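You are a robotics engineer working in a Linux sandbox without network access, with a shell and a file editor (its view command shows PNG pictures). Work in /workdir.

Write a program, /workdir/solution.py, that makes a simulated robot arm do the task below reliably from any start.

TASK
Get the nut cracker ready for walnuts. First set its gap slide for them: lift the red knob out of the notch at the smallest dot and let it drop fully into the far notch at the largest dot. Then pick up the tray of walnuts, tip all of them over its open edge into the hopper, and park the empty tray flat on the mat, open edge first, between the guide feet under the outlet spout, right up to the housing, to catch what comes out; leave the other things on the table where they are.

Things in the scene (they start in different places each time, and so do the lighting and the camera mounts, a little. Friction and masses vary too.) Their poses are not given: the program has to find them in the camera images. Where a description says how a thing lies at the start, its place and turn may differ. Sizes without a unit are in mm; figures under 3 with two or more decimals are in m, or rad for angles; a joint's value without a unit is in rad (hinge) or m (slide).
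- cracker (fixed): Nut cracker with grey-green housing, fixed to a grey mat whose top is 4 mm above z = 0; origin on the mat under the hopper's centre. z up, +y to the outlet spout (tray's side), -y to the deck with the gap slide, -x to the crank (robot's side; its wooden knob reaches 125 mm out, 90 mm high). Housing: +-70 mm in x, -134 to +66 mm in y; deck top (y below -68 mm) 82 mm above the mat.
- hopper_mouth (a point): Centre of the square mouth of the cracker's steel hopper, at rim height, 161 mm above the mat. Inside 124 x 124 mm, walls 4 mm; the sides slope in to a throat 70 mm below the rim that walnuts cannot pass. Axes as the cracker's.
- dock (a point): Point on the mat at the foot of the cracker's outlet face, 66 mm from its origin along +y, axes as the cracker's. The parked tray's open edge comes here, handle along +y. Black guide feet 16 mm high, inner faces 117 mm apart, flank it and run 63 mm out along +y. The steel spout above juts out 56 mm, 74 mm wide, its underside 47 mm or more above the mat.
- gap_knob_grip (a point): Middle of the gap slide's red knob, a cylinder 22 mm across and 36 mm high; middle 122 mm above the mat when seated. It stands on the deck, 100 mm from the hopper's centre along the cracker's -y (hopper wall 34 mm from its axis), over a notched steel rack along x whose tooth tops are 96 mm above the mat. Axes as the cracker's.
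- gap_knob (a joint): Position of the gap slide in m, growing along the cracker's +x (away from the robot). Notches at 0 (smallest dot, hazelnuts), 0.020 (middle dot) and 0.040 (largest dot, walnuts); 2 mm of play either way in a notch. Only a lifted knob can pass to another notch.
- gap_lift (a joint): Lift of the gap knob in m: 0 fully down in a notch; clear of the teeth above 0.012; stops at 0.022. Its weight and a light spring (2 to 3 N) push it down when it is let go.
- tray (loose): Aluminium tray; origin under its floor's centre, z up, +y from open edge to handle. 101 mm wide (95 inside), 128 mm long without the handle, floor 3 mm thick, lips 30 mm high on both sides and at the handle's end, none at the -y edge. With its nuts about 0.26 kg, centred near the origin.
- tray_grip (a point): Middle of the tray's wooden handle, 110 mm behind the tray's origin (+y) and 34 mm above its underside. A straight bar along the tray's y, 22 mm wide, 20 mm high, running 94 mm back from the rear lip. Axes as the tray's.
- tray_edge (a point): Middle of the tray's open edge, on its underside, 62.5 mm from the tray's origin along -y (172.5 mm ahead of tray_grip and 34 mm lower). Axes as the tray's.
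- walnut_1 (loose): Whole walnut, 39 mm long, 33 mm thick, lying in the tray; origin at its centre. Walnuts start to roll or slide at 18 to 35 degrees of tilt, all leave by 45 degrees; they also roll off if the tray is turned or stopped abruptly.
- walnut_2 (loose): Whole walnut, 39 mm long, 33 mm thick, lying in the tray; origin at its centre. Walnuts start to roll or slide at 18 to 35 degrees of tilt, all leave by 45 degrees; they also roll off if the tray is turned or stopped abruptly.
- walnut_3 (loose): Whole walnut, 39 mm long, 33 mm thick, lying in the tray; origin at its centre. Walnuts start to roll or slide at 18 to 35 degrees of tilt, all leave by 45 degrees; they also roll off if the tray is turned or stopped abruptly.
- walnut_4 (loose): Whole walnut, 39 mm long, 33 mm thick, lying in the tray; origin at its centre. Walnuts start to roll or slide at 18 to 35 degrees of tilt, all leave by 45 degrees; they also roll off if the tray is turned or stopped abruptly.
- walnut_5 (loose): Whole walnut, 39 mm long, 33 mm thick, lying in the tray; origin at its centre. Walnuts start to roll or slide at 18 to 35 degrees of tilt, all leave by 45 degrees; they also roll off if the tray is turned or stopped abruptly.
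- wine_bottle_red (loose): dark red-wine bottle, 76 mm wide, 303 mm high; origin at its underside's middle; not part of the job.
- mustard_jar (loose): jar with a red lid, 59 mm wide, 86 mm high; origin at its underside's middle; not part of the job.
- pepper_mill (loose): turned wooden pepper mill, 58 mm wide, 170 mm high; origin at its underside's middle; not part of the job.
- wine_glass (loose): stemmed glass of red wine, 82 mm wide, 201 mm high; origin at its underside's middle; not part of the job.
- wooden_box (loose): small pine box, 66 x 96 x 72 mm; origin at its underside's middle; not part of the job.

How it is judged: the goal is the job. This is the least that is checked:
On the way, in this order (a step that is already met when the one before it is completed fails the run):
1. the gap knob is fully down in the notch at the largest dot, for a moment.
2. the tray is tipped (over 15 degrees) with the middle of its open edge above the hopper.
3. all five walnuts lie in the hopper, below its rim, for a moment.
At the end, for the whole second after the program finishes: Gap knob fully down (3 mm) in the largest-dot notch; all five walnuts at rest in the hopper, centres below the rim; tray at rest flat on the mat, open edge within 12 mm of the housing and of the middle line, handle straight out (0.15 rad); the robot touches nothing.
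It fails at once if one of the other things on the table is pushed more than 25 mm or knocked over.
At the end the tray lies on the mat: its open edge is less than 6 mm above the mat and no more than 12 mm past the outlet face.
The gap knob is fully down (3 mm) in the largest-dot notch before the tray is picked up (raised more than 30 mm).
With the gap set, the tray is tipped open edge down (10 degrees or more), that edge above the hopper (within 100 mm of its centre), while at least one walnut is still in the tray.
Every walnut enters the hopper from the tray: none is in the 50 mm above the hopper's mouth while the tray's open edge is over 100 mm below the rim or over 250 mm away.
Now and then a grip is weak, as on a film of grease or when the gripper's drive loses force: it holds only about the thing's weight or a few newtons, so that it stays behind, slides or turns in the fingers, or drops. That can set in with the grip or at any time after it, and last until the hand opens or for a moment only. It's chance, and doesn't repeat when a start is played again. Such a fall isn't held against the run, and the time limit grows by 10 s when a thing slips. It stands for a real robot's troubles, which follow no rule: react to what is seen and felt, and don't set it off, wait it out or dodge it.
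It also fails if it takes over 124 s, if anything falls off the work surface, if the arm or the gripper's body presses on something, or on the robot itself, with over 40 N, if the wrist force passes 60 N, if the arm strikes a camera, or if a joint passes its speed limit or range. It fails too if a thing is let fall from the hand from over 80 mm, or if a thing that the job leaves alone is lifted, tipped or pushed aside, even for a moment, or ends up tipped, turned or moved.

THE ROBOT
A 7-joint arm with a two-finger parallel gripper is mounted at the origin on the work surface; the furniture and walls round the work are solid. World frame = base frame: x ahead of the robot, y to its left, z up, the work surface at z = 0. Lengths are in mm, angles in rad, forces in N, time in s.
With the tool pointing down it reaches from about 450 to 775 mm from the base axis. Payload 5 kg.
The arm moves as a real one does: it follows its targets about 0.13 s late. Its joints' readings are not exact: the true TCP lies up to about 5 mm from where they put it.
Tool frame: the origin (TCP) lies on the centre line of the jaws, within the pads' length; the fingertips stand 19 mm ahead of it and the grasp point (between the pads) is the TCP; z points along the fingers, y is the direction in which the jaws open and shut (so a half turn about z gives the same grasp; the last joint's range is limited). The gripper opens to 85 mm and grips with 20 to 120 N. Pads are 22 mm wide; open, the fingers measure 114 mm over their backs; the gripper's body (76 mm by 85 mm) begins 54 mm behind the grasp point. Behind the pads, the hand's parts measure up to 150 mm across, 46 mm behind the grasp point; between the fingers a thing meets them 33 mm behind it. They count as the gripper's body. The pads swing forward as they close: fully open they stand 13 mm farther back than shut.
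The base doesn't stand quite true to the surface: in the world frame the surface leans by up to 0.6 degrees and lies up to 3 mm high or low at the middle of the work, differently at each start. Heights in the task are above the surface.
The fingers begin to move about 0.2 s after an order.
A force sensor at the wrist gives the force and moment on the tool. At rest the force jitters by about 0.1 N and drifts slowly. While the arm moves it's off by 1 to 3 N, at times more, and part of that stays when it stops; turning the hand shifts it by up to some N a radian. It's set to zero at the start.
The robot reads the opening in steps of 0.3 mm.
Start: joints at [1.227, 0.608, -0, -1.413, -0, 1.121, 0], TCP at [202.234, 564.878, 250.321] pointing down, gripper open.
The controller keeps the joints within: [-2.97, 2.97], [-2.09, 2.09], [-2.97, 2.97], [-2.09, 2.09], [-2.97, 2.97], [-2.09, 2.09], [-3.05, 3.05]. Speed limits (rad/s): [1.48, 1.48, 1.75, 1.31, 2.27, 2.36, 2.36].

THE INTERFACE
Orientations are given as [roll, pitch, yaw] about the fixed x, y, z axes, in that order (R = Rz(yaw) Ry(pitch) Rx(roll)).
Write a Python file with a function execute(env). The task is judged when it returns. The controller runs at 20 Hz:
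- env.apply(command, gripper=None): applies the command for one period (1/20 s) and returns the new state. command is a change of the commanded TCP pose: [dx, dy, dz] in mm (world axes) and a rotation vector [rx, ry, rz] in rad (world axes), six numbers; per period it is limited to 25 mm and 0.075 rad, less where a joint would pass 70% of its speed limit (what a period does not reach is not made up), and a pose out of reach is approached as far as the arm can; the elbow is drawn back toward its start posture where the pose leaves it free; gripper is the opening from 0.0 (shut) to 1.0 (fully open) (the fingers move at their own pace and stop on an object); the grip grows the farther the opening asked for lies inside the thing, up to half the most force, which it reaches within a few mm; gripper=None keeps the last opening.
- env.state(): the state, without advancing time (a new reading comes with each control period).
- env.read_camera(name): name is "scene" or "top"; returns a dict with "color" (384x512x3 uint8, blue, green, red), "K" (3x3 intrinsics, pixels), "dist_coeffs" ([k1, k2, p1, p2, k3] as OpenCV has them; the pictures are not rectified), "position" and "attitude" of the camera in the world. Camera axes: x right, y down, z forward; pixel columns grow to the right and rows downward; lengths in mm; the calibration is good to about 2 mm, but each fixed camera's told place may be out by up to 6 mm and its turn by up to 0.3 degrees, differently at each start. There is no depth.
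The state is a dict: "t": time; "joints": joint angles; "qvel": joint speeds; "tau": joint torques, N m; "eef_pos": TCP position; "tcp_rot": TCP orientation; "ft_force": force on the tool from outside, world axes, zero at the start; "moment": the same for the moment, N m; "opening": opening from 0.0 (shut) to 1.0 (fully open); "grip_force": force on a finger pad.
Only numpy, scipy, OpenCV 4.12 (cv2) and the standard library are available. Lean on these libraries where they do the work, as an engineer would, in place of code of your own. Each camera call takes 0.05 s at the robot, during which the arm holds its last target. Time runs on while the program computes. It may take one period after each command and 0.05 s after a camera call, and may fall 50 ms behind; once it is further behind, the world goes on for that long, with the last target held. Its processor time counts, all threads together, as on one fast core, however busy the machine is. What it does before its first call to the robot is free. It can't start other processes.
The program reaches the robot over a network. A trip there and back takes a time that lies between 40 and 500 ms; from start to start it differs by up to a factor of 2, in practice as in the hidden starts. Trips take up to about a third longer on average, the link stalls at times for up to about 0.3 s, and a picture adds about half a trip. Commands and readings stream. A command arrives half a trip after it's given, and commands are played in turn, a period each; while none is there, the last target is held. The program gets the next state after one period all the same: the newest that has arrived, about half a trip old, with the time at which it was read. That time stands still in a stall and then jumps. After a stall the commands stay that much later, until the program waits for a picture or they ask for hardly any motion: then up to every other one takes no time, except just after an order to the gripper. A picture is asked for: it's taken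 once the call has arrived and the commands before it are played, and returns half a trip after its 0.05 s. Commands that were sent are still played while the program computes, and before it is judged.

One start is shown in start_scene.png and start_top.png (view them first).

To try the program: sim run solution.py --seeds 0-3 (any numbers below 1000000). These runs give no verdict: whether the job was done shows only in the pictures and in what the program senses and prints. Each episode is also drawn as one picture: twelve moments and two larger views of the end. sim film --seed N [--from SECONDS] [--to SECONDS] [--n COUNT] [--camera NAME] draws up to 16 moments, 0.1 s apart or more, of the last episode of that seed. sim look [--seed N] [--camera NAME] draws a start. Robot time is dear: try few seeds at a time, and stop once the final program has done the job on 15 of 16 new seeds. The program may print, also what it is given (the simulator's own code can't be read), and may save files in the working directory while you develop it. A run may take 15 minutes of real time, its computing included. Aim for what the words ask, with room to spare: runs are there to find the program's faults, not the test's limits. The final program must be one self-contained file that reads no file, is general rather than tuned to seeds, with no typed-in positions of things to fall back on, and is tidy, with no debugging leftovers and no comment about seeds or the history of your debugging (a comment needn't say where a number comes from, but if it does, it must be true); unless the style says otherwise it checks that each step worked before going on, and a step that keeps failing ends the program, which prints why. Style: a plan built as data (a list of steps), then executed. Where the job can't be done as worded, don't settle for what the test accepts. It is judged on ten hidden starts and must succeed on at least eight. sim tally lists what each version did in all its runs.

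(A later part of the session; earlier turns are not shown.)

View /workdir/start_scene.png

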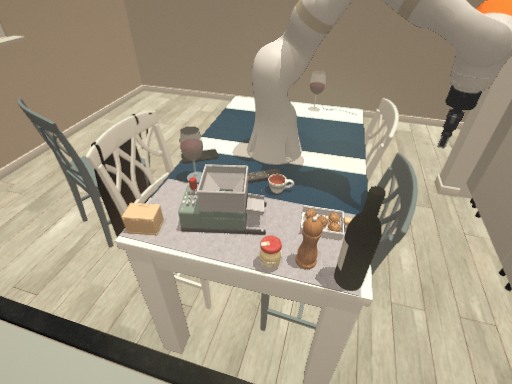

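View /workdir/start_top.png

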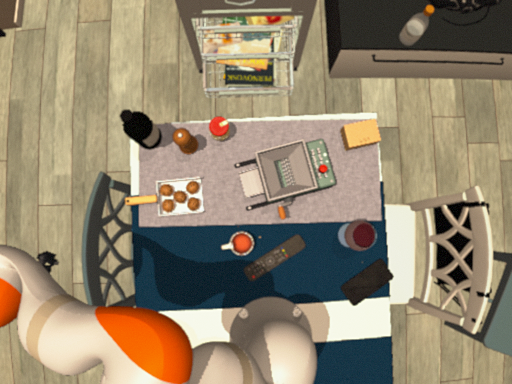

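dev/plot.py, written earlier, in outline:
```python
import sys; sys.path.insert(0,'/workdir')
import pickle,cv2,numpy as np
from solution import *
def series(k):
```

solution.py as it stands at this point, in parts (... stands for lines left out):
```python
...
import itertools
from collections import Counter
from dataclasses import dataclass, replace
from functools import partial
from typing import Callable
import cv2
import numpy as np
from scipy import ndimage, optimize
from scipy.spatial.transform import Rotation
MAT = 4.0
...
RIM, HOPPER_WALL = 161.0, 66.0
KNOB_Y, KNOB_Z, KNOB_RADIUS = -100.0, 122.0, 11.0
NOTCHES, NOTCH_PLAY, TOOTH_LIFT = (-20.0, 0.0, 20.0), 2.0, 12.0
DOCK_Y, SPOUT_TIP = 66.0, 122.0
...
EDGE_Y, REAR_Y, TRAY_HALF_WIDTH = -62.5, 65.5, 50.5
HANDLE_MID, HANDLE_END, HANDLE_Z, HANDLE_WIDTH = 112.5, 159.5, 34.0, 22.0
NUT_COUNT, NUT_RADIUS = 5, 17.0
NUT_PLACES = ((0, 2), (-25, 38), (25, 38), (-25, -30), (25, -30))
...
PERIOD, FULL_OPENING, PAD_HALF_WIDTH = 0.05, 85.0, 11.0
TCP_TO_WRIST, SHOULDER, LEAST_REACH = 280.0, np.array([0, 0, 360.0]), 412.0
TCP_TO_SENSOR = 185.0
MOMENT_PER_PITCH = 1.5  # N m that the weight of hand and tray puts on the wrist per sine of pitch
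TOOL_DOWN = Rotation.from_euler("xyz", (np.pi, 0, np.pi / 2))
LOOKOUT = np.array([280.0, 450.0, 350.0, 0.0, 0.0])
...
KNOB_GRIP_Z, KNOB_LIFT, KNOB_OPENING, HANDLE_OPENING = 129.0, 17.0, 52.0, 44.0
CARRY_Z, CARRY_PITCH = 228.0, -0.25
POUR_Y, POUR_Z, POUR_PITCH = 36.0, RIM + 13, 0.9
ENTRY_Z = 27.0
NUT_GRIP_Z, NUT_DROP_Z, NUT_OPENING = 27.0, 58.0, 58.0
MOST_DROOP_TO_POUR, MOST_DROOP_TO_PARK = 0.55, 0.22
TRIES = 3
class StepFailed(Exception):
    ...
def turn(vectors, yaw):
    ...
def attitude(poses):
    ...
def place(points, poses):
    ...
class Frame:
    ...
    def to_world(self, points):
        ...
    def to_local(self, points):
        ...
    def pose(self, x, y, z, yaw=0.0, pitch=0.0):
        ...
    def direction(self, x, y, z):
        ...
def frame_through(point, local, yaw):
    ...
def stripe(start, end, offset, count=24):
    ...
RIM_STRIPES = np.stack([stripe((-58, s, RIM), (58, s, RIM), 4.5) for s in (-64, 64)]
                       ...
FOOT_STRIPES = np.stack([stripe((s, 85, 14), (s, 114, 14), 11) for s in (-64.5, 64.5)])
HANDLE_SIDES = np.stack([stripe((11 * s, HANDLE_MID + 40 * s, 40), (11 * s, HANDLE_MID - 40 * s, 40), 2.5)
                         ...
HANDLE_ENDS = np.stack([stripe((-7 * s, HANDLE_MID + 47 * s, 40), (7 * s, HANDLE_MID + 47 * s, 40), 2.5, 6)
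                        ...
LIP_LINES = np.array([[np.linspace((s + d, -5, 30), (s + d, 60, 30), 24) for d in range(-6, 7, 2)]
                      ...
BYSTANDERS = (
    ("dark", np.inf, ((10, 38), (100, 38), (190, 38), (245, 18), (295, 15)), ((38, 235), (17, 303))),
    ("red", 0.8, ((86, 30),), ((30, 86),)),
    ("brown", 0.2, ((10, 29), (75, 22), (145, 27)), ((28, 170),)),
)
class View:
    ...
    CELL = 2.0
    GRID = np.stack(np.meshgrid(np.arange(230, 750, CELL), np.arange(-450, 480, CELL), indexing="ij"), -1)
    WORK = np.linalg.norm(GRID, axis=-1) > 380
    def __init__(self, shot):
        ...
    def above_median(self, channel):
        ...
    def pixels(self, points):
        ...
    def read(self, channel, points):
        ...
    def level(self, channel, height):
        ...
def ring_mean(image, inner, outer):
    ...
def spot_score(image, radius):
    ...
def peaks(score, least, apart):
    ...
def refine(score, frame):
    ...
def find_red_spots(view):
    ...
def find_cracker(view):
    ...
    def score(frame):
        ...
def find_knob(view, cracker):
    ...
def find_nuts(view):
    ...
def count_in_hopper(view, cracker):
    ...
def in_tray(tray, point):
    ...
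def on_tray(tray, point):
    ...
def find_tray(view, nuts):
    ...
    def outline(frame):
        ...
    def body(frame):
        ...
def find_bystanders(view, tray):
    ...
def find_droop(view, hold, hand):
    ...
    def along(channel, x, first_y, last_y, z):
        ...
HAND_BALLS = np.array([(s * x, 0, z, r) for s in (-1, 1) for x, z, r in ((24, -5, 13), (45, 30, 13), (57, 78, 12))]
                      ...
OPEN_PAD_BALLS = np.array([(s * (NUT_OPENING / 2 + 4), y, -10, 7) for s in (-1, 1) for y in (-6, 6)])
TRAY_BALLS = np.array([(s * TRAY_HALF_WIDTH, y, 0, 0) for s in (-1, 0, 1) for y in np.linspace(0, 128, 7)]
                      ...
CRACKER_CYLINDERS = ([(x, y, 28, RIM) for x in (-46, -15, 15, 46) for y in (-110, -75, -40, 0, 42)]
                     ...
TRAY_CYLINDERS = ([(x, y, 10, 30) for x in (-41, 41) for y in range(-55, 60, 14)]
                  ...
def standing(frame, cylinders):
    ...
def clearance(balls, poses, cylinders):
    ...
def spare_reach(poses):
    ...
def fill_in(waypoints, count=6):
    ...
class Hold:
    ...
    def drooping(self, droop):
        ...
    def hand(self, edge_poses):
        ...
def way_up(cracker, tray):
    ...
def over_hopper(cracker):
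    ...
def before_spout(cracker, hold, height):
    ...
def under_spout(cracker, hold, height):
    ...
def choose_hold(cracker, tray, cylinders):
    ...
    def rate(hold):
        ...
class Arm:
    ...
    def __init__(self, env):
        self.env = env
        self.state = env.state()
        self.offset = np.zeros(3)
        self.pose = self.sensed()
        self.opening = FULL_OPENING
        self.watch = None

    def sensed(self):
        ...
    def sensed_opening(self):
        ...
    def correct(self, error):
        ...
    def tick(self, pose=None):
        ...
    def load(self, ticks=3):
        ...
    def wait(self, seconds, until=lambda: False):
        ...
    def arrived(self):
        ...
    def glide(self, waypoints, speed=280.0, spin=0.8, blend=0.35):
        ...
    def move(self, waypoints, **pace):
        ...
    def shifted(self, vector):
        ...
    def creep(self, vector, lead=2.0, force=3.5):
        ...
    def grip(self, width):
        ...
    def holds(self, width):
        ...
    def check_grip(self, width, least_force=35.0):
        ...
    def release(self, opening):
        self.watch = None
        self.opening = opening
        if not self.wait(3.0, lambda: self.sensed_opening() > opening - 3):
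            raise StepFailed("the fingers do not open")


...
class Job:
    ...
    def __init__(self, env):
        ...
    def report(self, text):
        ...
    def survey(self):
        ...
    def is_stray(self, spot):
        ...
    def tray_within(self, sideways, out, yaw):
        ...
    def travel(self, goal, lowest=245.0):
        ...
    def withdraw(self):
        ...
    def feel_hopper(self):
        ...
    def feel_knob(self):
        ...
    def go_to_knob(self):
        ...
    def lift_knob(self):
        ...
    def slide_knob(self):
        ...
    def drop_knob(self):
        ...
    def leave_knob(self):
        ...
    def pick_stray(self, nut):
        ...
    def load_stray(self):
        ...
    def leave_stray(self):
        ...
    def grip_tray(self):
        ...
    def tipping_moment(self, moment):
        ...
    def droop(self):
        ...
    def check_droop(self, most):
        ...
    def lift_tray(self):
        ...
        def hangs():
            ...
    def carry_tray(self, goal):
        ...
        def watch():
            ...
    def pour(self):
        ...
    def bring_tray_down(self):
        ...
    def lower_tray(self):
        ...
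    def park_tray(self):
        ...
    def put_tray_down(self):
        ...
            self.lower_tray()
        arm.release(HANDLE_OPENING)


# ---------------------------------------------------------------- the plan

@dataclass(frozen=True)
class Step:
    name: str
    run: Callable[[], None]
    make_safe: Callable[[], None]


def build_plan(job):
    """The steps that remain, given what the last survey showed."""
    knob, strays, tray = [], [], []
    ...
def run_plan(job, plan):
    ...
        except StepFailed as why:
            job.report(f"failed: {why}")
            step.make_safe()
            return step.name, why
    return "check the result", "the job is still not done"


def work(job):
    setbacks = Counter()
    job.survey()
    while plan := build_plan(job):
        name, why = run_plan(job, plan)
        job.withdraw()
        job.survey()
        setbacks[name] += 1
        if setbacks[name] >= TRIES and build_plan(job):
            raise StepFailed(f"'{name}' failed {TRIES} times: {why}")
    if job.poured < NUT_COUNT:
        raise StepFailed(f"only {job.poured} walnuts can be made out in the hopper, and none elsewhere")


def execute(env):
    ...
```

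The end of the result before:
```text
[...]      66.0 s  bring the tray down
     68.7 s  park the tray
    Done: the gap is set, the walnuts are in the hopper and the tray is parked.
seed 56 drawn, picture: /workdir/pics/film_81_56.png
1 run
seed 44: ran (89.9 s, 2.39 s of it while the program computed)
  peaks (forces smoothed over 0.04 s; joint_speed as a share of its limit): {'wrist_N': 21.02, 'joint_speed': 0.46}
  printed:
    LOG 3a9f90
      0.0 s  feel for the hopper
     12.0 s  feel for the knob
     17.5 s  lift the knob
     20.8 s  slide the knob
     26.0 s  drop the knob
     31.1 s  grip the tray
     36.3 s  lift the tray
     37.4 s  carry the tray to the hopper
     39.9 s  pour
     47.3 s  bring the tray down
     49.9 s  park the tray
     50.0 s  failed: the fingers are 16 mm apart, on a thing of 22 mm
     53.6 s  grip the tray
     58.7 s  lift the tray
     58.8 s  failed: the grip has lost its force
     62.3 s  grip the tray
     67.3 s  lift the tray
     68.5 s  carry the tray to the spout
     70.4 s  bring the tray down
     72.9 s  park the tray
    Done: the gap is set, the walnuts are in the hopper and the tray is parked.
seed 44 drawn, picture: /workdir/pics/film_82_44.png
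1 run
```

```bash
cd /workdir; sim film --seed 38 --from 43.8 --to 46 --n 12; cd dev; python3 plot.py 38:42:47 44:57:62; python3 - <<'E'
from plot import *
np.set_printoptions(precision=2,suppress=True,linewidth=200)
d=series(38)
for i in np.where((d['t']>43.9))[0]: print(round(d['t'][i],2),d['p'][i],d['yp'][i,1].round(2),d['F'][i],d['M'][i],d['op'][i].round(1),d['gf'][i].round(1))
d=series(44)
for i in np.where((d['t']>58.2)&(d['t']<59.8))[0]: print(round(d['t'][i],2),d['p'][i],d['F'][i],d['op'][i].round(1),d['gf'][i].round(1))
E
```

```text
picture: /workdir/pics/part_0_38.png
43.92 [501.96 323.24  86.52] 0.27 [ 0.19  0.72 -4.06] [-0.28 -0.04  0.01] 21.0 58.5
43.97 [502.01 323.42  93.11] 0.26 [-0.05  0.65 -3.66] [-0.27 -0.03  0.  ] 21.0 58.5
44.02 [502.07 323.61 100.62] 0.24 [-1.13  0.26 -4.19] [-0.26 -0.03  0.01] 21.0 58.5
44.07 [502.13 323.84 109.02] 0.23 [ 0.35 -0.92 -2.9 ] [-0.23 -0.    0.01] 21.0 58.6
44.12 [502.23 324.16 119.78] 0.22 [ 0.19 -0.87 -3.54] [-0.2  -0.02 -0.  ] 21.0 58.5
44.18 [502.35 324.48 131.08] 0.2 [ 0.02 -0.56 -2.86] [-0.16 -0.02 -0.  ] 21.0 58.6
44.23 [502.42 324.75 140.94] 0.18 [-0.62 -1.28 -2.93] [-0.15 -0.01 -0.  ] 21.0 58.6
44.27 [502.47 324.93 147.57] 0.17 [ 0.11 -0.13 -3.19] [-0.13 -0.02  0.  ] 21.0 58.5
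44.32 [502.53 325.18 157.53] 0.16 [ 0.47 -0.92 -2.8 ] [-0.1 -0.  -0. ] 21.0 58.6
44.38 [502.55 325.33 170.67] 0.14 [ 1.21  1.22 -2.79] [-0.02 -0.03  0.01] 21.0 58.5
44.44 [502.33 324.85 181.57] 0.12 [ 1.13  0.55 -0.98] [-0.14 -0.08  0.09] 21.9 4.2
44.48 [502.04 323.93 188.8 ] 0.11 [0.3  0.02 0.  ] [-0.11  0.18 -0.06] 21.9 4.7
44.53 [501.34 322.06 196.69] 0.1 [ 0.22  0.41 -1.05] [-0.18 -0.13  0.03] 21.9 3.0
44.59 [500.19 318.93 204.78] 0.09 [ 1.05  1.39 -1.82] [ 0.18 -0.06  0.01] 21.0 59.9
44.63 [499.16 315.87 209.86] 0.08 [ 0.44  1.31 -2.22] [ 0.11 -0.03 -0.01] 21.0 59.8
44.68 [497.63 311.36 215.07] 0.07 [ 0.77  1.58 -2.15] [ 0.12 -0.01  0.01] 21.0 59.9
44.72 [496.13 307.06 218.76] 0.07 [ 0.46  1.18 -1.69] [ 0.09 -0.03  0.01] 21.0 59.8
44.78 [494.1  301.03 222.37] 0.06 [-0.58  1.36 -1.83] [ 0.08 -0.02 -0.  ] 21.0 59.9
44.83 [491.31 292.94 225.4 ] 0.06 [-0.09  1.47 -1.27] [ 0.12 -0.   -0.  ] 21.0 59.9
44.88 [489.14 286.37 226.82] 0.05 [-0.32  2.33 -1.04] [ 0.09 -0.03  0.01] 21.0 59.9
44.92 [486.73 279.25 227.67] 0.05 [-0.51  1.89 -2.22] [ 0.08 -0.   -0.  ] 21.0 59.9
44.98 [482.64 267.2  228.32] 0.05 [-0.24  0.6  -3.17] [ 0.15  0.   -0.01] 21.0 60.5
45.03 [479.48 257.89 228.52] 0.05 [-0.39  0.17 -3.5 ] [ 0.02 -0.02  0.03] 21.0 61.1
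45.09 [475.74 246.9  228.61] 0.05 [-0.61  0.69 -2.71] [ 0.02 -0.01 -0.  ] 21.0 62.4
45.13 [473.05 239.03 228.65] 0.05 [-0.91  0.61 -1.45] [-0.03  0.02  0.01] 21.0 62.8
45.18 [469.83 229.58 228.68] 0.05 [-0.92 -0.24 -1.69] [ 0.02 -0.01  0.01] 21.0 62.8
45.24 [466.05 218.54 228.69] 0.05 [-0.26  0.26 -1.68] [-0.02 -0.02  0.01] 21.0 63.0
45.28 [463.88 212.24 228.7 ] 0.05 [-0.64  0.1  -2.6 ] [ 0.04 -0.01 -0.01] 21.0 63.0
45.3 [462.26 207.51 228.7 ] 0.05 [-0.9  -0.91 -2.6 ] [-0.    0.01 -0.02] 21.0 63.0
45.35 [459.24 198.65 228.69] 0.05 [-1.03 -1.98 -1.91] [-0.06  0.02 -0.01] 21.0 63.0
45.43 [454.7  185.6  228.71] 0.05 [-0.61  0.32 -1.19] [ 0.07 -0.02 -0.  ] 21.0 63.0
45.45 [453.73 182.76 228.7 ] 0.05 [-0.67  0.45 -1.06] [ 0.04 -0.01  0.  ] 21.0 63.0
45.5 [450.7  173.88 228.69] 0.05 [-1.07  0.42 -2.27] [ 0.04 -0.01 -0.01] 21.0 63.0
45.59 [444.91 156.96 228.69] 0.05 [ 0.23 -0.46 -2.95] [-0.01 -0.02  0.02] 21.0 63.0
45.64 [441.79 147.82 228.69] 0.05 [-0.2  -1.29 -2.57] [-0.03 -0.01  0.02] 21.0 63.0
45.69 [438.81 139.16 228.69] 0.05 [-0.32 -0.08 -1.2 ] [-0.05 -0.   -0.  ] 21.0 63.0
45.74 [436.05 131.2  228.69] 0.05 [ 0.4  -0.8  -1.55] [-0.03 -0.    0.02] 21.0 63.0
58.22 [477.28 262.04  38.  ] [-0.15 -0.46  0.07] 44.0 0.0
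58.28 [477.28 262.03  38.  ] [-0.06 -0.38 -0.13] 44.0 0.0
58.32 [477.28 262.04  38.  ] [-0.03 -0.59 -0.15] 44.0 0.0
58.36 [477.28 262.04  38.  ] [ 0.1  -0.55  0.17] 44.0 0.0
58.42 [477.29 262.03  38.  ] [-0.15 -0.31 -0.19] 39.3 0.0
58.48 [477.28 262.03  38.  ] [-0.05 -0.51 -0.14] 31.9 0.0
58.53 [477.27 262.04  38.  ] [-0.16 -0.52 -0.11] 23.4 0.0
58.58 [477.32 262.06  38.05] [-1.03 -1.35  3.96] 21.0 60.9
58.62 [477.33 262.04  38.07] [-0.96 -1.03  3.71] 21.0 60.9
58.67 [477.32 262.04  38.07] [-0.92 -1.03  3.38] 21.0 60.9
58.73 [477.36 262.06  38.07] [ 0.04 -0.59  1.64] 21.0 60.6
58.78 [477.36 262.07  38.06] [ 0.35 -1.05  0.63] 21.3 44.3
58.82 [477.36 262.04  38.04] [-0.23 -1.1   0.38] 21.9 11.6
58.87 [477.33 262.03  38.01] [-0.22 -0.94 -0.3 ] 21.9 6.8
58.92 [477.3  262.03  38.  ] [-0.03 -0.82 -0.21] 21.9 6.2
58.98 [477.3  262.03  38.  ] [ 0.02 -0.89 -0.18] 21.9 6.1
59.02 [477.31 262.03  38.  ] [ 0.14 -1.08 -0.18] 21.9 6.1
59.04 [477.31 262.03  38.  ] [ 0.04 -0.9  -0.07] 21.9 6.1
59.09 [477.3  262.03  38.  ] [-0.02 -0.88 -0.04] 21.9 6.1
59.16 [477.31 262.03  38.01] [ 0.02 -0.99  0.06] 21.9 6.1
59.2 [477.28 262.01  38.04] [ 0.13 -0.95 -0.66] 21.9 6.0
59.28 [477.27 262.03  38.59] [-0.44 -0.71 -0.43] 21.9 5.9
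59.33 [477.29 262.03  39.17] [-0.3 -0.8  0. ] 21.9 5.6
59.38 [477.29 262.04  39.46] [-0.23 -0.51 -0.01] 21.9 5.6
59.43 [477.3  262.04  39.6 ] [-0.24 -0.4  -0.09] 21.9 5.6
59.48 [477.29 262.04  39.65] [-0.08 -0.44  0.29] 26.6 0.0
59.53 [477.28 262.04  39.68] [-0.04 -0.31  0.21] 35.2 0.0
59.58 [477.29 262.03  39.7 ] [-0.28 -0.46  0.07] 41.4 0.0
59.62 [477.28 262.04  39.71] [-0.17 -0.31  0.27] 44.0 0.0
59.66 [477.28 262.04  39.71] [-0.11 -0.27  0.02] 44.0 0.0
59.69 [477.28 262.04  39.71] [-0.05 -0.34  0.15] 44.0 0.0
59.78 [477.29 262.04  39.72] [-0.18 -0.44  0.09] 44.0 0.0
```

View /workdir/pics/part_0_38.png

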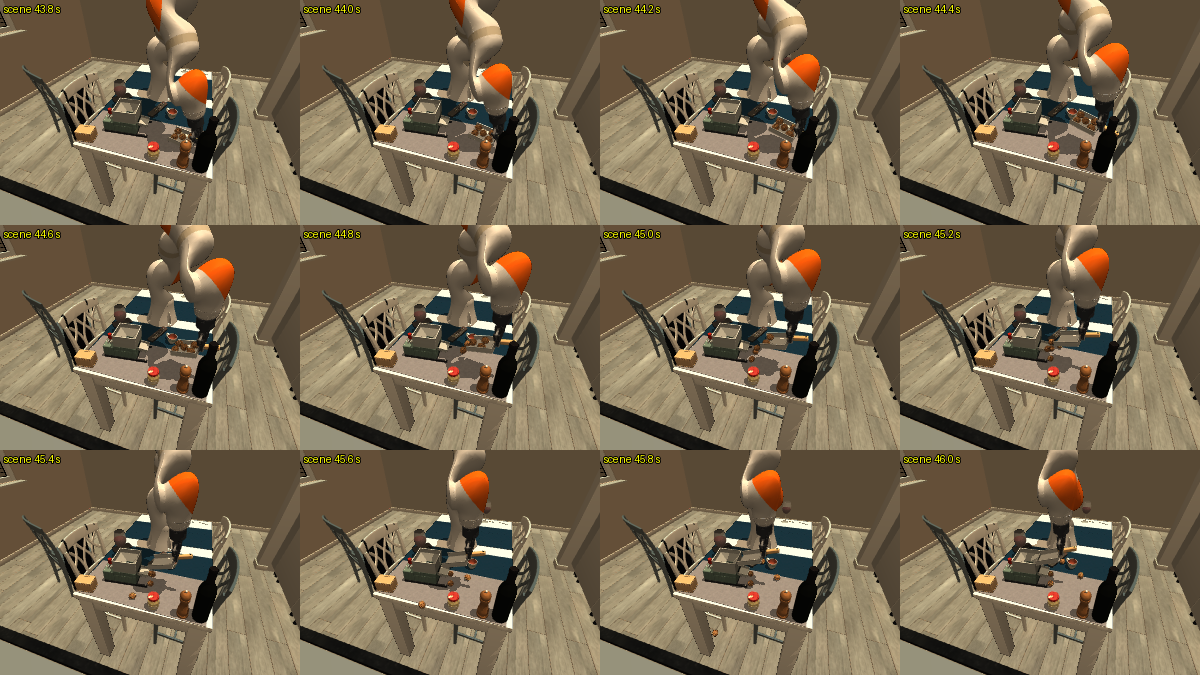

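```bash
cd /workdir/dev; python3 - <<'E'
from plot import *
ims=[]
for k in (27,16,39,40,44,56):
    tops=[p['color'] for _,n,p in series(k)['pics'] if n=='top']
    a,b=tops[0],tops[-1]
    ims.append(cv2.resize(np.hstack([b[90:260,105:410],np.clip(cv2.absdiff(a,b).astype(int)*3,0,255).astype(np.uint8)[90:260,105:410]]),None,fx=1.6,fy=1.6))
cv2.imwrite('o.png',np.vstack([np.hstack(ims[i:i+2]) for i in (0,2,4)]))
E
sed -n '1,/^class Arm/p' ../solution.py; awk 'length>120' ../solution.py
```

View /workdir/dev/o.png

```text
"""Sets a nut cracker's gap for walnuts, pours the walnuts in and parks their tray under the spout.

The program looks at the table, builds a list of the steps that remain, and runs it. After the
last step, or after one that failed, it looks again and plans anew until nothing remains.

Lengths are in mm, angles in rad, forces in N. A pose is (x, y, z, yaw, pitch): at zero yaw the
jaws shut along x and the tray's handle points along +y; pitch tips the tray's open edge down.
"""
import itertools
from collections import Counter
from dataclasses import dataclass, replace
from functools import partial
from typing import Callable

import cv2
import numpy as np
from scipy import ndimage, optimize
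from scipy.spatial.transform import Rotation

MAT = 4.0

# The cracker, in its own frame.
RIM, HOPPER_WALL = 161.0, 66.0
KNOB_Y, KNOB_Z, KNOB_RADIUS = -100.0, 122.0, 11.0
NOTCHES, NOTCH_PLAY, TOOTH_LIFT = (-20.0, 0.0, 20.0), 2.0, 12.0
DOCK_Y, SPOUT_TIP = 66.0, 122.0

# The tray, in its own frame.
EDGE_Y, REAR_Y, TRAY_HALF_WIDTH = -62.5, 65.5, 50.5
HANDLE_MID, HANDLE_END, HANDLE_Z, HANDLE_WIDTH = 112.5, 159.5, 34.0, 22.0
NUT_COUNT, NUT_RADIUS = 5, 17.0
NUT_PLACES = ((0, 2), (-25, 38), (25, 38), (-25, -30), (25, -30))

# The robot.
PERIOD, FULL_OPENING, PAD_HALF_WIDTH = 0.05, 85.0, 11.0
TCP_TO_WRIST, SHOULDER, LEAST_REACH = 280.0, np.array([0, 0, 360.0]), 412.0
TCP_TO_SENSOR = 185.0
MOMENT_PER_PITCH = 1.5  # N m that the weight of hand and tray puts on the wrist per sine of pitch
TOOL_DOWN = Rotation.from_euler("xyz", (np.pi, 0, np.pi / 2))
LOOKOUT = np.array([280.0, 450.0, 350.0, 0.0, 0.0])

# How the job is done.
KNOB_GRIP_Z, KNOB_LIFT, KNOB_OPENING, HANDLE_OPENING = 129.0, 17.0, 52.0, 44.0
CARRY_Z, CARRY_PITCH = 228.0, -0.25
POUR_Y, POUR_Z, POUR_PITCH = 36.0, RIM + 13, 0.9
ENTRY_Z = 27.0
NUT_GRIP_Z, NUT_DROP_Z, NUT_OPENING = 27.0, 58.0, 58.0
MOST_DROOP_TO_POUR, MOST_DROOP_TO_PARK = 0.55, 0.22
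TRIES = 3


class StepFailed(Exception):
    """A step did not do what it should; the message says why."""


# ---------------------------------------------------------------- geometry

def turn(vectors, yaw):
    c, s = np.cos(yaw), np.sin(yaw)
    return np.asarray(vectors, float) @ np.array([[c, s, 0], [-s, c, 0], [0, 0, 1]])


def attitude(poses):
    return Rotation.from_euler("ZX", np.asarray(poses)[..., 3:])


def place(points, poses):
    """The points of a body at each of its poses, shaped (pose, point, 3)."""
    poses = np.atleast_2d(poses)
    return np.einsum("nij,kj->nki", attitude(poses).as_matrix(), points) + poses[:, None, :3]


@dataclass(frozen=True)
class Frame:
    """Where a thing stands on the mat."""
    x: float
    y: float
    yaw: float

    def to_world(self, points):
        return turn(points, self.yaw) + (self.x, self.y, MAT)

    def to_local(self, points):
        return turn(np.subtract(points, (self.x, self.y, MAT)), -self.yaw)

    def pose(self, x, y, z, yaw=0.0, pitch=0.0):
        return np.r_[self.to_world((x, y, z)), self.yaw + yaw, pitch]

    def direction(self, x, y, z):
        return turn((x, y, z), self.yaw)


def frame_through(point, local, yaw):
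    """The frame with this yaw in which the world `point` has the coordinates `local`."""
    return Frame(*(point[:2] - turn((*local, 0), yaw)[:2]), yaw)


# ---------------------------------------------------------------- seeing

def stripe(start, end, offset, count=24):
    """Points along a level line and along its neighbours `offset` to the left and right."""
    line = np.linspace(start, end, count)
    along = line[-1] - line[0]
    side = turn(along, np.pi / 2) * offset / np.linalg.norm(along)
    return np.stack([line, line + side, line - side])


RIM_STRIPES = np.stack([stripe((-58, s, RIM), (58, s, RIM), 4.5) for s in (-64, 64)]
                       + [stripe((s, -58, RIM), (s, 58, RIM), 4.5) for s in (-64, 64)])
FOOT_STRIPES = np.stack([stripe((s, 85, 14), (s, 114, 14), 11) for s in (-64.5, 64.5)])
HANDLE_SIDES = np.stack([stripe((11 * s, HANDLE_MID + 40 * s, 40), (11 * s, HANDLE_MID - 40 * s, 40), 2.5)
                         for s in (-1, 1)])
HANDLE_ENDS = np.stack([stripe((-7 * s, HANDLE_MID + 47 * s, 40), (7 * s, HANDLE_MID + 47 * s, 40), 2.5, 6)
                        for s in (-1, 1)])
LIP_LINES = np.array([[np.linspace((s + d, -5, 30), (s + d, 60, 30), 24) for d in range(-6, 7, 2)]
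                      for s in (-49, 49)])

# For the bottle, the jar and the mill: the channel in which each stands out, the value at which
# that is cut off, its outline as (height, radius), and the cylinders (radius, height) that hold it.
BYSTANDERS = (
    ("dark", np.inf, ((10, 38), (100, 38), (190, 38), (245, 18), (295, 15)), ((38, 235), (17, 303))),
    ("red", 0.8, ((86, 30),), ((30, 86),)),
    ("brown", 0.2, ((10, 29), (75, 22), (145, 27)), ((28, 170),)),
)


class View:
    """One camera picture, as colour channels that can be read at world points."""
    CELL = 2.0
    GRID = np.stack(np.meshgrid(np.arange(230, 750, CELL), np.arange(-450, 480, CELL), indexing="ij"), -1)
    WORK = np.linalg.norm(GRID, axis=-1) > 380

    def __init__(self, shot):
        self.shot = shot
        self.axes = Rotation.from_euler("xyz", shot["attitude"]).as_matrix()
        self.maps = {}
        smooth = cv2.GaussianBlur(shot["color"].astype(np.float32), (0, 0), 0.6)
        blue, green, red = cv2.split(np.log(smooth + 12))
        self.light = (blue + green + red) / 3
        self.dark = -np.maximum.reduce([blue, green, red]).clip(np.log(60))
        self.warm = self.above_median(red - blue)
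        self.red = self.above_median(np.log((smooth[..., 2] + 50) / (smooth[..., :2].max(-1) + 50)))
        self.brown = np.minimum(self.above_median(green - blue), self.above_median(red - green))

    def above_median(self, channel):
        """How far a channel exceeds its usual value on the table, which takes out the light's tint."""
        return (channel - np.median(self.level(channel, NUT_RADIUS)[self.WORK])).clip(0)

    def pixels(self, points):
        ray = (points - self.shot["position"]) @ self.axes
        xy = ray[..., :2] / ray[..., 2:]
        r2 = (xy ** 2).sum(-1, keepdims=True)
        k1, k2, _, _, k3 = self.shot["dist_coeffs"]
        K = self.shot["K"]
        return xy * (1 + r2 * (k1 + r2 * (k2 + r2 * k3))) * np.diag(K)[:2] + K[:2, 2]

    def read(self, channel, points):
        uv = self.pixels(points)
        return ndimage.map_coordinates(channel, [uv[..., 1], uv[..., 0]], order=1, mode="nearest")

    def level(self, channel, height):
        """The channel on GRID, as if everything seen lay `height` above the mat."""
        if height not in self.maps:
            self.maps[height] = np.float32(self.pixels(np.insert(self.GRID, 2, MAT + height, axis=-1)))
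        return cv2.remap(channel, self.maps[height], None, cv2.INTER_LINEAR, borderMode=cv2.BORDER_REPLICATE)


def ring_mean(image, inner, outer):
    """Mean of a GRID image between two radii round each cell."""
    n = int(outer / View.CELL) + 1
    radius = np.hypot(*np.mgrid[-n:n + 1, -n:n + 1]) * View.CELL
    kernel = np.float32((radius >= inner) & (radius <= outer))
    return cv2.filter2D(image, -1, kernel / kernel.sum())


def spot_score(image, radius):
    """How much a disc round each cell stands out from its surroundings."""
    return ring_mean(image, 0, radius) - ring_mean(image, radius + 4, radius + 12)


def peaks(score, least, apart):
    """GRID positions of the local maxima above `least`, best first."""
    top = ndimage.maximum_filter(score, int(apart / View.CELL) | 1)
    found = []
    for cell in sorted(map(tuple, np.argwhere((score == top) & (score > least))), key=lambda c: -score[c]):
        if all(np.linalg.norm(View.GRID[cell] - other) > apart for other in found):
            found.append(View.GRID[cell])
    return found


def refine(score, frame):
    """The nearby frame with the highest score, and that score."""
    start = np.array([frame.x, frame.y, frame.yaw])
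    simplex = start + np.vstack([np.zeros(3), np.diag([2, 2, 0.02])])
    fit = optimize.minimize(lambda p: -score(Frame(*p)), start, method="Nelder-Mead",
                            options=dict(initial_simplex=simplex, xatol=0.02, fatol=1e-4))
    return Frame(*fit.x), -fit.fun


def find_red_spots(view):
    return peaks(spot_score(view.level(view.red, KNOB_Z), KNOB_RADIUS), 0.2, 20)[:4]


def find_cracker(view):
    """Fits the hopper's bright rim and the black guide feet, starting from the red knob."""
    def score(frame):
        rim = view.read(view.light, frame.to_world(RIM_STRIPES))
        feet = view.read(view.light, frame.to_world(FOOT_STRIPES))
        return (2 * rim[:, 0] - rim[:, 1] - rim[:, 2]).mean() + 0.3 * (feet[:, 1:].min(1) - feet[:, 0]).mean()

    guesses = [frame_through(spot, (NOTCHES[0], KNOB_Y), yaw)
               for spot in find_red_spots(view) for yaw in np.arange(-np.pi / 2, np.pi / 2, 0.025)]
    fits = [refine(score, guess) for guess in sorted(guesses, key=score)[-3:]]
    frame, quality = max(fits, key=lambda fit: fit[1], default=(None, 0))
    if quality < 0.3:
        raise StepFailed("the cracker is not to be seen")
    return frame


def find_knob(view, cracker):
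    """The knob's place along the rack; that of a notch if it is at one."""
    for spot in find_red_spots(view):
        x, y, _ = cracker.to_local((*spot, 0))
        if abs(x) < 30 and abs(y - KNOB_Y) < 10:
            return next((notch for notch in NOTCHES if abs(x - notch) < 5), x)
    raise StepFailed("the red knob is not to be seen")


def find_nuts(view):
    """Centres of the brown, walnut-sized spots."""
    brown = view.level(view.brown, NUT_RADIUS).clip(0, 0.2)
    core = cv2.erode(brown, cv2.getStructuringElement(cv2.MORPH_ELLIPSE, (9, 9)))
    return peaks(np.where(core > 0.12, spot_score(brown, 15), 0), 0.06, 24)


def count_in_hopper(view, cracker):
    """How many walnut-sized discs it takes to cover the brown in the hopper."""
    local = cracker.to_local(np.insert(View.GRID, 2, 0, axis=-1))
    brown = view.level(view.brown, RIM - 45) * (abs(local[..., :2]).max(-1) < HOPPER_WALL)
    heap = np.float32(brown > max(0.1, 0.4 * brown.max()))
    for count in itertools.count():
        share = ring_mean(heap, 0, NUT_RADIUS)
        if share.max() < 0.24:
            return count
        outermost = share - 0.15 * ring_mean(heap, NUT_RADIUS + 2, NUT_RADIUS + 6)
        centre = View.GRID[np.unravel_index(outermost.argmax(), share.shape)]
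        heap[np.linalg.norm(View.GRID - centre, axis=-1) < NUT_RADIUS + 3] = 0


def in_tray(tray, point):
    x, y, _ = tray.to_local((*point, 0))
    return abs(x) < TRAY_HALF_WIDTH and EDGE_Y < y < REAR_Y


def on_tray(tray, point):
    """Whether a point lies in the tray or on its handle."""
    x, y, _ = tray.to_local((*point, 0))
    return in_tray(tray, point) or (abs(x) < HANDLE_WIDTH and 0 < y < HANDLE_END + 10)


def find_tray(view, nuts):
    """Finds the bar of the wooden handle, then the end of it at which the lips and walnuts lie."""
    warm = view.level(view.warm, 40)
    u, v = np.mgrid[-22:23, -22:23] * View.CELL
    yaws = np.arange(0, np.pi, np.pi / 24)
    bars = []
    for yaw in yaws:
        across, along = u * np.cos(yaw) + v * np.sin(yaw), v * np.cos(yaw) - u * np.sin(yaw)
        core, left, right = ((abs(across - side) < 3) & (abs(along) < 38) for side in (0, -18, 18))
        flanks = [cv2.filter2D(warm, -1, np.float32(side / side.sum())) for side in (left, right)]
        bars.append(cv2.erode(warm, np.uint8(core)) - np.maximum(*flanks))
    bars = np.array(bars)

    def outline(frame):
        sides = view.read(view.warm, frame.to_world(HANDLE_SIDES))
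        ends = view.read(view.warm, frame.to_world(HANDLE_ENDS))
        return (sides[:, 2] - sides[:, 1]).mean() + 0.5 * (ends[:, 2] - ends[:, 1]).mean()

    def body(frame):
        lips = view.read(view.light, frame.to_world(LIP_LINES))
        sharpness = abs(np.median(np.diff(lips, axis=1), axis=-1)).sum(1).min()
        return sharpness + 0.1 * sum(in_tray(frame, nut) for nut in nuts)

    frames = []
    for spot in peaks(bars.max(0), 0.12, 60)[:3]:
        row, column = np.int32(np.round((spot - View.GRID[0, 0]) / View.CELL))
        yaw = yaws[bars[:, row, column].argmax()]
        frames += [refine(outline, frame_through(spot, (0, HANDLE_MID), yaw - flip))[0] for flip in (0, np.pi)]
    if not frames:
        raise StepFailed("the tray's handle is not to be seen")
    return max(frames, key=lambda frame: body(frame) + outline(frame))


def find_bystanders(view, tray):
    """Upright cylinders (x, y, radius, top) that hold the tall things on the table."""
    cylinders = []
    aside = View.WORK & (np.linalg.norm(View.GRID - (tray.x, tray.y), axis=-1) > 70)
    for channel, cutoff, outline, solids in BYSTANDERS:
        scores = [spot_score(view.level(getattr(view, channel), height).clip(None, cutoff), radius)
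                  for height, radius in outline]
        score = np.mean(scores, axis=0) + np.min(scores, axis=0)
        for spot in peaks(score * aside, 0, 60)[:1]:
            cylinders += [(*spot, radius, MAT + height) for radius, height in solids]
            aside &= np.linalg.norm(View.GRID - spot, axis=-1) > 50
    return np.array(cylinders).reshape(-1, 4)


def find_droop(view, hold, hand):
    """How far the held tray has turned, edge down, in the fingers: fits its handle and its lips
    to the scene camera's picture, allowing for that camera's error."""
    near = TRAY_HALF_WIDTH * np.sign(turn(view.shot["position"] - hand[:3], -hand[3])[0])
    droops = np.arange(-0.1, 1.3, 0.025)
    shifts = turn([(0, y, z) for y in range(-9, 10, 3) for z in range(-12, 13, 2)], hand[3])
    poses = hand + np.outer(droops - hold.lean, (0, 0, 0, 0, 1))

    def along(channel, x, first_y, last_y, z):
        line = np.linspace((x, first_y, z), (x, last_y, z), 12) - (0, hold.grip_y, HANDLE_Z)
        return view.read(channel, place(line, poses)[:, None] + shifts[:, None])

    wood = view.warm.clip(0, 0.3)
    inside, outside = (np.mean([along(wood, 0, hold.grip_y + 20, HANDLE_END - 5, HANDLE_Z + z) for z in (-dz, dz)],
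                               axis=(0, -1)) for dz in (9, 23))
    edges = [abs(along(view.light, x, -55, 45, z + 3) - along(view.light, x, -55, 45, z - 3)).clip(0, 0.1).mean(-1)
             for x, z in ((near, 0), (near, 30), (-near, 30))]
    return droops[(inside - outside + sum(edges)).max(1).argmax()]


# ---------------------------------------------------------------- keeping clear

# Balls (x, y, z, radius) that cover the hand and wrist, about the TCP, and the tray, about its edge.
HAND_BALLS = np.array([(s * x, 0, z, r) for s in (-1, 1) for x, z, r in ((24, -5, 13), (45, 30, 13), (57, 78, 12))]
                      + [(0, 0, z, r) for z, r in ((85, 44), (130, 46), (185, 58), (235, 72), (280, 88))], float)
OPEN_PAD_BALLS = np.array([(s * (NUT_OPENING / 2 + 4), y, -10, 7) for s in (-1, 1) for y in (-6, 6)])
TRAY_BALLS = np.array([(s * TRAY_HALF_WIDTH, y, 0, 0) for s in (-1, 0, 1) for y in np.linspace(0, 128, 7)]
                      + [(0, y - EDGE_Y, HANDLE_Z, 12) for y in np.linspace(80, HANDLE_END - 8, 4)])


# Cylinders (x, y, radius, top) that hold the cracker, its spout, feet and crank, and the lying tray.
CRACKER_CYLINDERS = ([(x, y, 28, RIM) for x in (-46, -15, 15, 46) for y in (-110, -75, -40, 0, 42)]
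                     + [(x, y, 16, 80) for x in (-23, 0, 23) for y in (82, 108)]
                     + [(x, y, 7, 18) for x in (-64.5, 64.5) for y in range(72, 125, 10)]
                     + [(x, y, 20, 100) for x in (-85, -108) for y in (0, 35)])
TRAY_CYLINDERS = ([(x, y, 10, 30) for x in (-41, 41) for y in range(-55, 60, 14)]
                  + [(x, y, 14, 30) for x in (-20, 0, 20) for y in (-50, 52)]
                  + [(0, y, 12, 44) for y in range(75, 151, 15)])


def standing(frame, cylinders):
    """Cylinders given in a thing's frame, in the world."""
    local = np.array(cylinders, float)
    x, y, top = frame.to_world(local[:, [0, 1, 3]]).T
    return np.column_stack([x, y, local[:, 2], top])


def clearance(balls, poses, cylinders):
    """At each pose, the least distance between a body's balls and the cylinders."""
    centres = place(balls[:, :3], poses)[:, :, None]
    out = np.linalg.norm(centres[..., :2] - cylinders[:, :2], axis=-1) - cylinders[:, 2]
    over = centres[..., 2] - cylinders[:, 3]
    distance = np.hypot(out.clip(0), over.clip(0)) + np.maximum(out, over).clip(None, 0)
    return (distance - balls[:, 3:]).min(axis=(1, 2), initial=np.inf)


def spare_reach(poses):
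    """At each hand pose, how much nearer to the shoulder the wrist could still come."""
    wrists = place([(0, 0, TCP_TO_WRIST)], poses)[:, 0]
    return np.linalg.norm(wrists - SHOULDER, axis=-1) - LEAST_REACH


def fill_in(waypoints, count=6):
    return np.vstack([np.linspace(a, b, count) for a, b in zip(waypoints, waypoints[1:])])


@dataclass(frozen=True)
class Hold:
    """How the tray is held and brought in: where on the handle, the hand's lean towards the open
    edge, and the tray's yaw to the cracker in front of the spout and when parked."""
    grip_y: float
    lean: float
    entry_yaw: float
    parked_yaw: float

    def drooping(self, droop):
        """The hold after the tray has turned edge down in the fingers."""
        return replace(self, lean=self.lean - max(0, droop))

    def hand(self, edge_poses):
        """The hand's poses for these poses of the tray's edge."""
        hands = np.array(edge_poses, float)
        hands[..., :3] += attitude(hands).apply((0, self.grip_y - EDGE_Y, HANDLE_Z))
        hands[..., 4] += self.lean
        return hands


def way_up(cracker, tray):
    """Waypoints of the tray's edge: off the mat, out from under the spout if it is there, and up."""
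    way = [tray.pose(0, EDGE_Y, ENTRY_Z)]
    edge = cracker.to_local(tray.to_world([(s * TRAY_HALF_WIDTH, EDGE_Y, 0) for s in np.linspace(-1, 1, 9)]))
    depth = SPOUT_TIP + 8 - edge[abs(edge[:, 0]) < 44, 1].min(initial=np.inf)
    if depth > 0:
        way.append(way[-1] + (*cracker.direction(0, depth, 0), 0, 0))
    return way + [way[-1] + (0, 0, CARRY_Z - ENTRY_Z, 0, CARRY_PITCH)]


def over_hopper(cracker):
    return cracker.pose(0, POUR_Y, CARRY_Z, pitch=CARRY_PITCH)


def before_spout(cracker, hold, height):
    return cracker.pose(0, SPOUT_TIP + 10 + TRAY_HALF_WIDTH * abs(hold.entry_yaw), height, hold.entry_yaw)


def under_spout(cracker, hold, height):
    return cracker.pose(0, DOCK_Y + 9, height, hold.parked_yaw)


def choose_hold(cracker, tray, cylinders):
    """The plainest hold that keeps clear of the things on the table and within the arm's reach,
    and the least clearance it leaves."""
    def rate(hold):
        edges = fill_in([tray.pose(0, EDGE_Y, 0), *way_up(cracker, tray), over_hopper(cracker),
                         before_spout(cracker, hold, CARRY_Z), before_spout(cracker, hold, ENTRY_Z),
                         under_spout(cracker, hold, ENTRY_Z), under_spout(cracker, hold, 0)])
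        hands = hold.hand(edges)
        gaps = np.r_[clearance(TRAY_BALLS, edges, cylinders), clearance(HAND_BALLS, hands, cylinders)]
        squeeze = np.r_[24 - gaps, 22 - spare_reach(hands)].clip(0)
        oddness = (abs(hold.grip_y - 90) + 60 * abs(hold.lean)
                   + 60 * abs(hold.entry_yaw) + 1500 * abs(hold.parked_yaw))
        return (squeeze ** 2).sum() + oddness, gaps.min()

    options = ((84, 90, 104), (-0.2, -0.1, 0, 0.1, 0.2, 0.3), (-0.2, -0.1, 0, 0.1, 0.2), (-0.04, 0, 0.04))
    choice = [90, 0, 0, 0]
    for index, values in itertools.islice(itertools.cycle(enumerate(options)), 2 * len(options)):
        choice[index] = min(values, key=lambda v: rate(Hold(*choice[:index], v, *choice[index + 1:]))[0])
    return Hold(*choice), rate(Hold(*choice))[1]


# ---------------------------------------------------------------- moving and feeling

class Arm:
```

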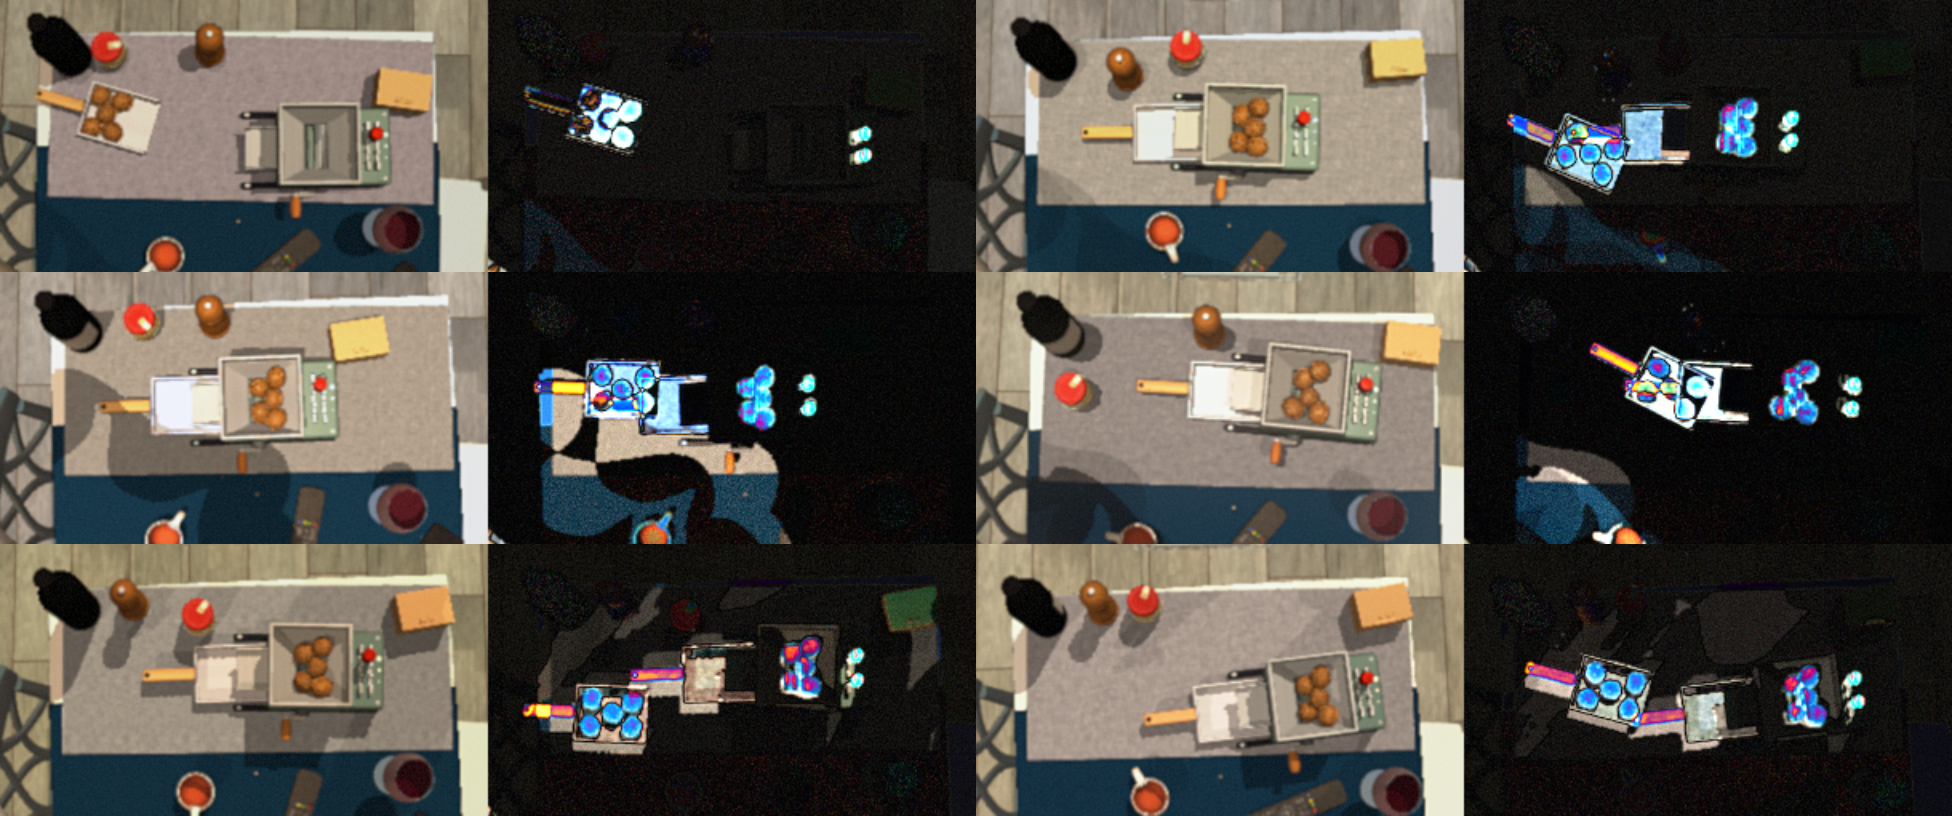

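```bash
cd /workdir; python3 - <<'E'
s=open('solution.py').read()
def rep(a,b,n=1):
    global s
    assert s.count(a)==n,(s.count(a),a); s=s.replace(a,b)
rep('''# How the job is done.
KNOB_GRIP_Z, KNOB_LIFT, KNOB_OPENING, HANDLE_OPENING = 129.0, 17.0, 52.0, 44.0
CARRY_Z, CARRY_PITCH = 228.0, -0.25
POUR_Y, POUR_Z, POUR_PITCH = 36.0, RIM + 13, 0.9
ENTRY_Z = 27.0
NUT_GRIP_Z, NUT_DROP_Z, NUT_OPENING = 27.0, 58.0, 58.0
MOST_DROOP_TO_POUR, MOST_DROOP_TO_PARK = 0.55, 0.22
''','''# How the job is done. Heights are above the mat; those of the tray are of its open edge.
KNOB_GRIP_Z, KNOB_LIFT, KNOB_OPENING, HANDLE_OPENING = 129.0, 17.0, 52.0, 44.0
CARRY_Z, CARRY_PITCH = 228.0, -0.25  # tipped back, so that the walnuts stay in
POUR_Y, POUR_Z, POUR_PITCH = 36.0, RIM + 13, 0.9
ENTRY_Z = 27.0  # above the guide feet and below the spout
NUT_GRIP_Z, NUT_DROP_Z, NUT_OPENING = 27.0, 58.0, 58.0
MOST_DROOP_TO_POUR, MOST_DROOP_TO_PARK = 0.55, 0.22  # how far the tray may have turned in the fingers
''')
rep("LOOKOUT = np.array([280.0, 450.0, 350.0, 0.0, 0.0])","LOOKOUT = np.array([280.0, 450.0, 350.0, 0.0, 0.0])  # hand pose that leaves the top camera's view free")
rep("HANDLE_END - 8, 4)])\n\n\n# Cyl","HANDLE_END - 8, 4)])\n\n# Cyl")
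rep('''class Step:
''','''class Step:
    """`run` raises StepFailed if its check fails; `make_safe` then frees the hand."""
''')
rep('''def work(job):
''','''def work(job):
    """Surveys, plans and runs until no step remains or one keeps failing."""
''')
rep("        self.watch = None\n\n    def sensed(self)","        self.watch = None  # called after each period; raises StepFailed to break off a move\n\n    def sensed(self)")
open('solution.py','w').write(s)
E
sim run solution.py --seeds 100-115 > dev/final.txt; grep -v -E " s  (feel|lift|slide|drop|grip|carry|pour|bring|park)" dev/final.txt | grep -v printed
```

```text
seed 100: ran (69.67 s, 1.29 s of it while the program computed)
  peaks (forces smoothed over 0.04 s; joint_speed as a share of its limit): {'wrist_N': 20.81, 'joint_speed': 0.51}
    Done: the gap is set, the walnuts are in the hopper and the tray is parked.
seed 101: ran (77.0 s, 1.29 s of it while the program computed)
  peaks (forces smoothed over 0.04 s; joint_speed as a share of its limit): {'wrist_N': 22.32, 'joint_speed': 0.51}
    Done: the gap is set, the walnuts are in the hopper and the tray is parked.
seed 102: ran (39.55 s, 2.35 s of it while the program computed)
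  peaks (forces smoothed over 0.04 s; joint_speed as a share of its limit): {'wrist_N': 18.78, 'joint_speed': 0.33}
     29.5 s  failed: something that must be left alone stands in the tray's way
     34.2 s  failed: something that must be left alone stands in the tray's way
     35.6 s  failed: something that must be left alone stands in the tray's way
    Stopped: 'grip the tray' failed 3 times: something that must be left alone stands in the tray's way.
seed 103: ran (66.62 s, 1.33 s of it while the program computed)
  peaks (forces smoothed over 0.04 s; joint_speed as a share of its limit): {'wrist_N': 19.69, 'joint_speed': 0.49}
    Done: the gap is set, the walnuts are in the hopper and the tray is parked.
seed 104: ran (67.13 s, 1.64 s of it while the program computed)
  peaks (forces smoothed over 0.04 s; joint_speed as a share of its limit): {'wrist_N': 20.41, 'joint_speed': 0.49}
    Done: the gap is set, the walnuts are in the hopper and the tray is parked.
seed 105: ran (73.32 s, 1.38 s of it while the program computed)
  peaks (forces smoothed over 0.04 s; joint_speed as a share of its limit): {'wrist_N': 24.51, 'joint_speed': 0.47}
    Done: the gap is set, the walnuts are in the hopper and the tray is parked.
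seed 106: ran (72.06 s, 1.41 s of it while the program computed)
  peaks (forces smoothed over 0.04 s; joint_speed as a share of its limit): {'wrist_N': 25.93, 'joint_speed': 0.49}
    Done: the gap is set, the walnuts are in the hopper and the tray is parked.
seed 107: ran (75.98 s, 1.27 s of it while the program computed)
  peaks (forces smoothed over 0.04 s; joint_speed as a share of its limit): {'wrist_N': 23.24, 'joint_speed': 0.51}
    Done: the gap is set, the walnuts are in the hopper and the tray is parked.
seed 108: ran (63.18 s, 1.33 s of it while the program computed)
  peaks (forces smoothed over 0.04 s; joint_speed as a share of its limit): {'wrist_N': 21.38, 'joint_speed': 0.48}
    Done: the gap is set, the walnuts are in the hopper and the tray is parked.
seed 109: ran (65.24 s, 1.05 s of it while the program computed)
  peaks (forces smoothed over 0.04 s; joint_speed as a share of its limit): {'wrist_N': 23.1, 'joint_speed': 0.43}
    Done: the gap is set, the walnuts are in the hopper and the tray is parked.
seed 110: ran (69.96 s, 1.62 s of it while the program computed)
  peaks (forces smoothed over 0.04 s; joint_speed as a share of its limit): {'wrist_N': 20.13, 'joint_speed': 0.51}
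    Done: the gap is set, the walnuts are in the hopper and the tray is parked.
seed 111: ran (76.89 s, 1.75 s of it while the program computed)
  peaks (forces smoothed over 0.04 s; joint_speed as a share of its limit): {'wrist_N': 26.4, 'joint_speed': 0.51}
    Done: the gap is set, the walnuts are in the hopper and the tray is parked.
seed 112: ran (127.33 s, 2.13 s of it while the program computed)
  peaks (forces smoothed over 0.04 s; joint_speed as a share of its limit): {'wrist_N': 40.67, 'joint_speed': 0.47}
     41.6 s  failed: the grip has lost its force
     63.1 s  failed: the tray has turned 13 degrees in the fingers
     78.8 s  pick up a spilt walnut
     85.1 s  put it into the tray
    Done: the gap is set, the walnuts are in the hopper and the tray is parked.
seed 113: ran (74.33 s, 1.34 s of it while the program computed)
  peaks (forces smoothed over 0.04 s; joint_speed as a share of its limit): {'wrist_N': 25.77, 'joint_speed': 0.52}
    Done: the gap is set, the walnuts are in the hopper and the tray is parked.
seed 114: ran (67.0 s, 1.28 s of it while the program computed)
  peaks (forces smoothed over 0.04 s; joint_speed as a share of its limit): {'wrist_N': 20.58, 'joint_speed': 0.44}
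    Done: the gap is set, the walnuts are in the hopper and the tray is parked.
seed 115: ran (65.84 s, 1.32 s of it while the program computed)
  peaks (forces smoothed over 0.04 s; joint_speed as a share of its limit): {'wrist_N': 22.29, 'joint_speed': 0.51}
    Done: the gap is set, the walnuts are in the hopper and the tray is parked.
seed 100 drawn, picture: /workdir/pics/film_98_100.png
seed 101 drawn, picture: /workdir/pics/film_98_101.png
seed 102 drawn, picture: /workdir/pics/film_98_102.png
seed 103 drawn, picture: /workdir/pics/film_98_103.png
seed 104 drawn, picture: /workdir/pics/film_98_104.png
seed 105 drawn, picture: /workdir/pics/film_98_105.png
seed 106 drawn, picture: /workdir/pics/film_98_106.png
seed 107 drawn, picture: /workdir/pics/film_98_107.png
seed 108 drawn, picture: /workdir/pics/film_98_108.png
seed 109 drawn, picture: /workdir/pics/film_98_109.png
seed 110 drawn, picture: /workdir/pics/film_98_110.png
seed 111 drawn, picture: /workdir/pics/film_98_111.png
seed 112 drawn, picture: /workdir/pics/film_98_112.png
seed 113 drawn, picture: /workdir/pics/film_98_113.png
seed 114 drawn, picture: /workdir/pics/film_98_114.png
seed 115 drawn, picture: /workdir/pics/film_98_115.png
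16 run
```

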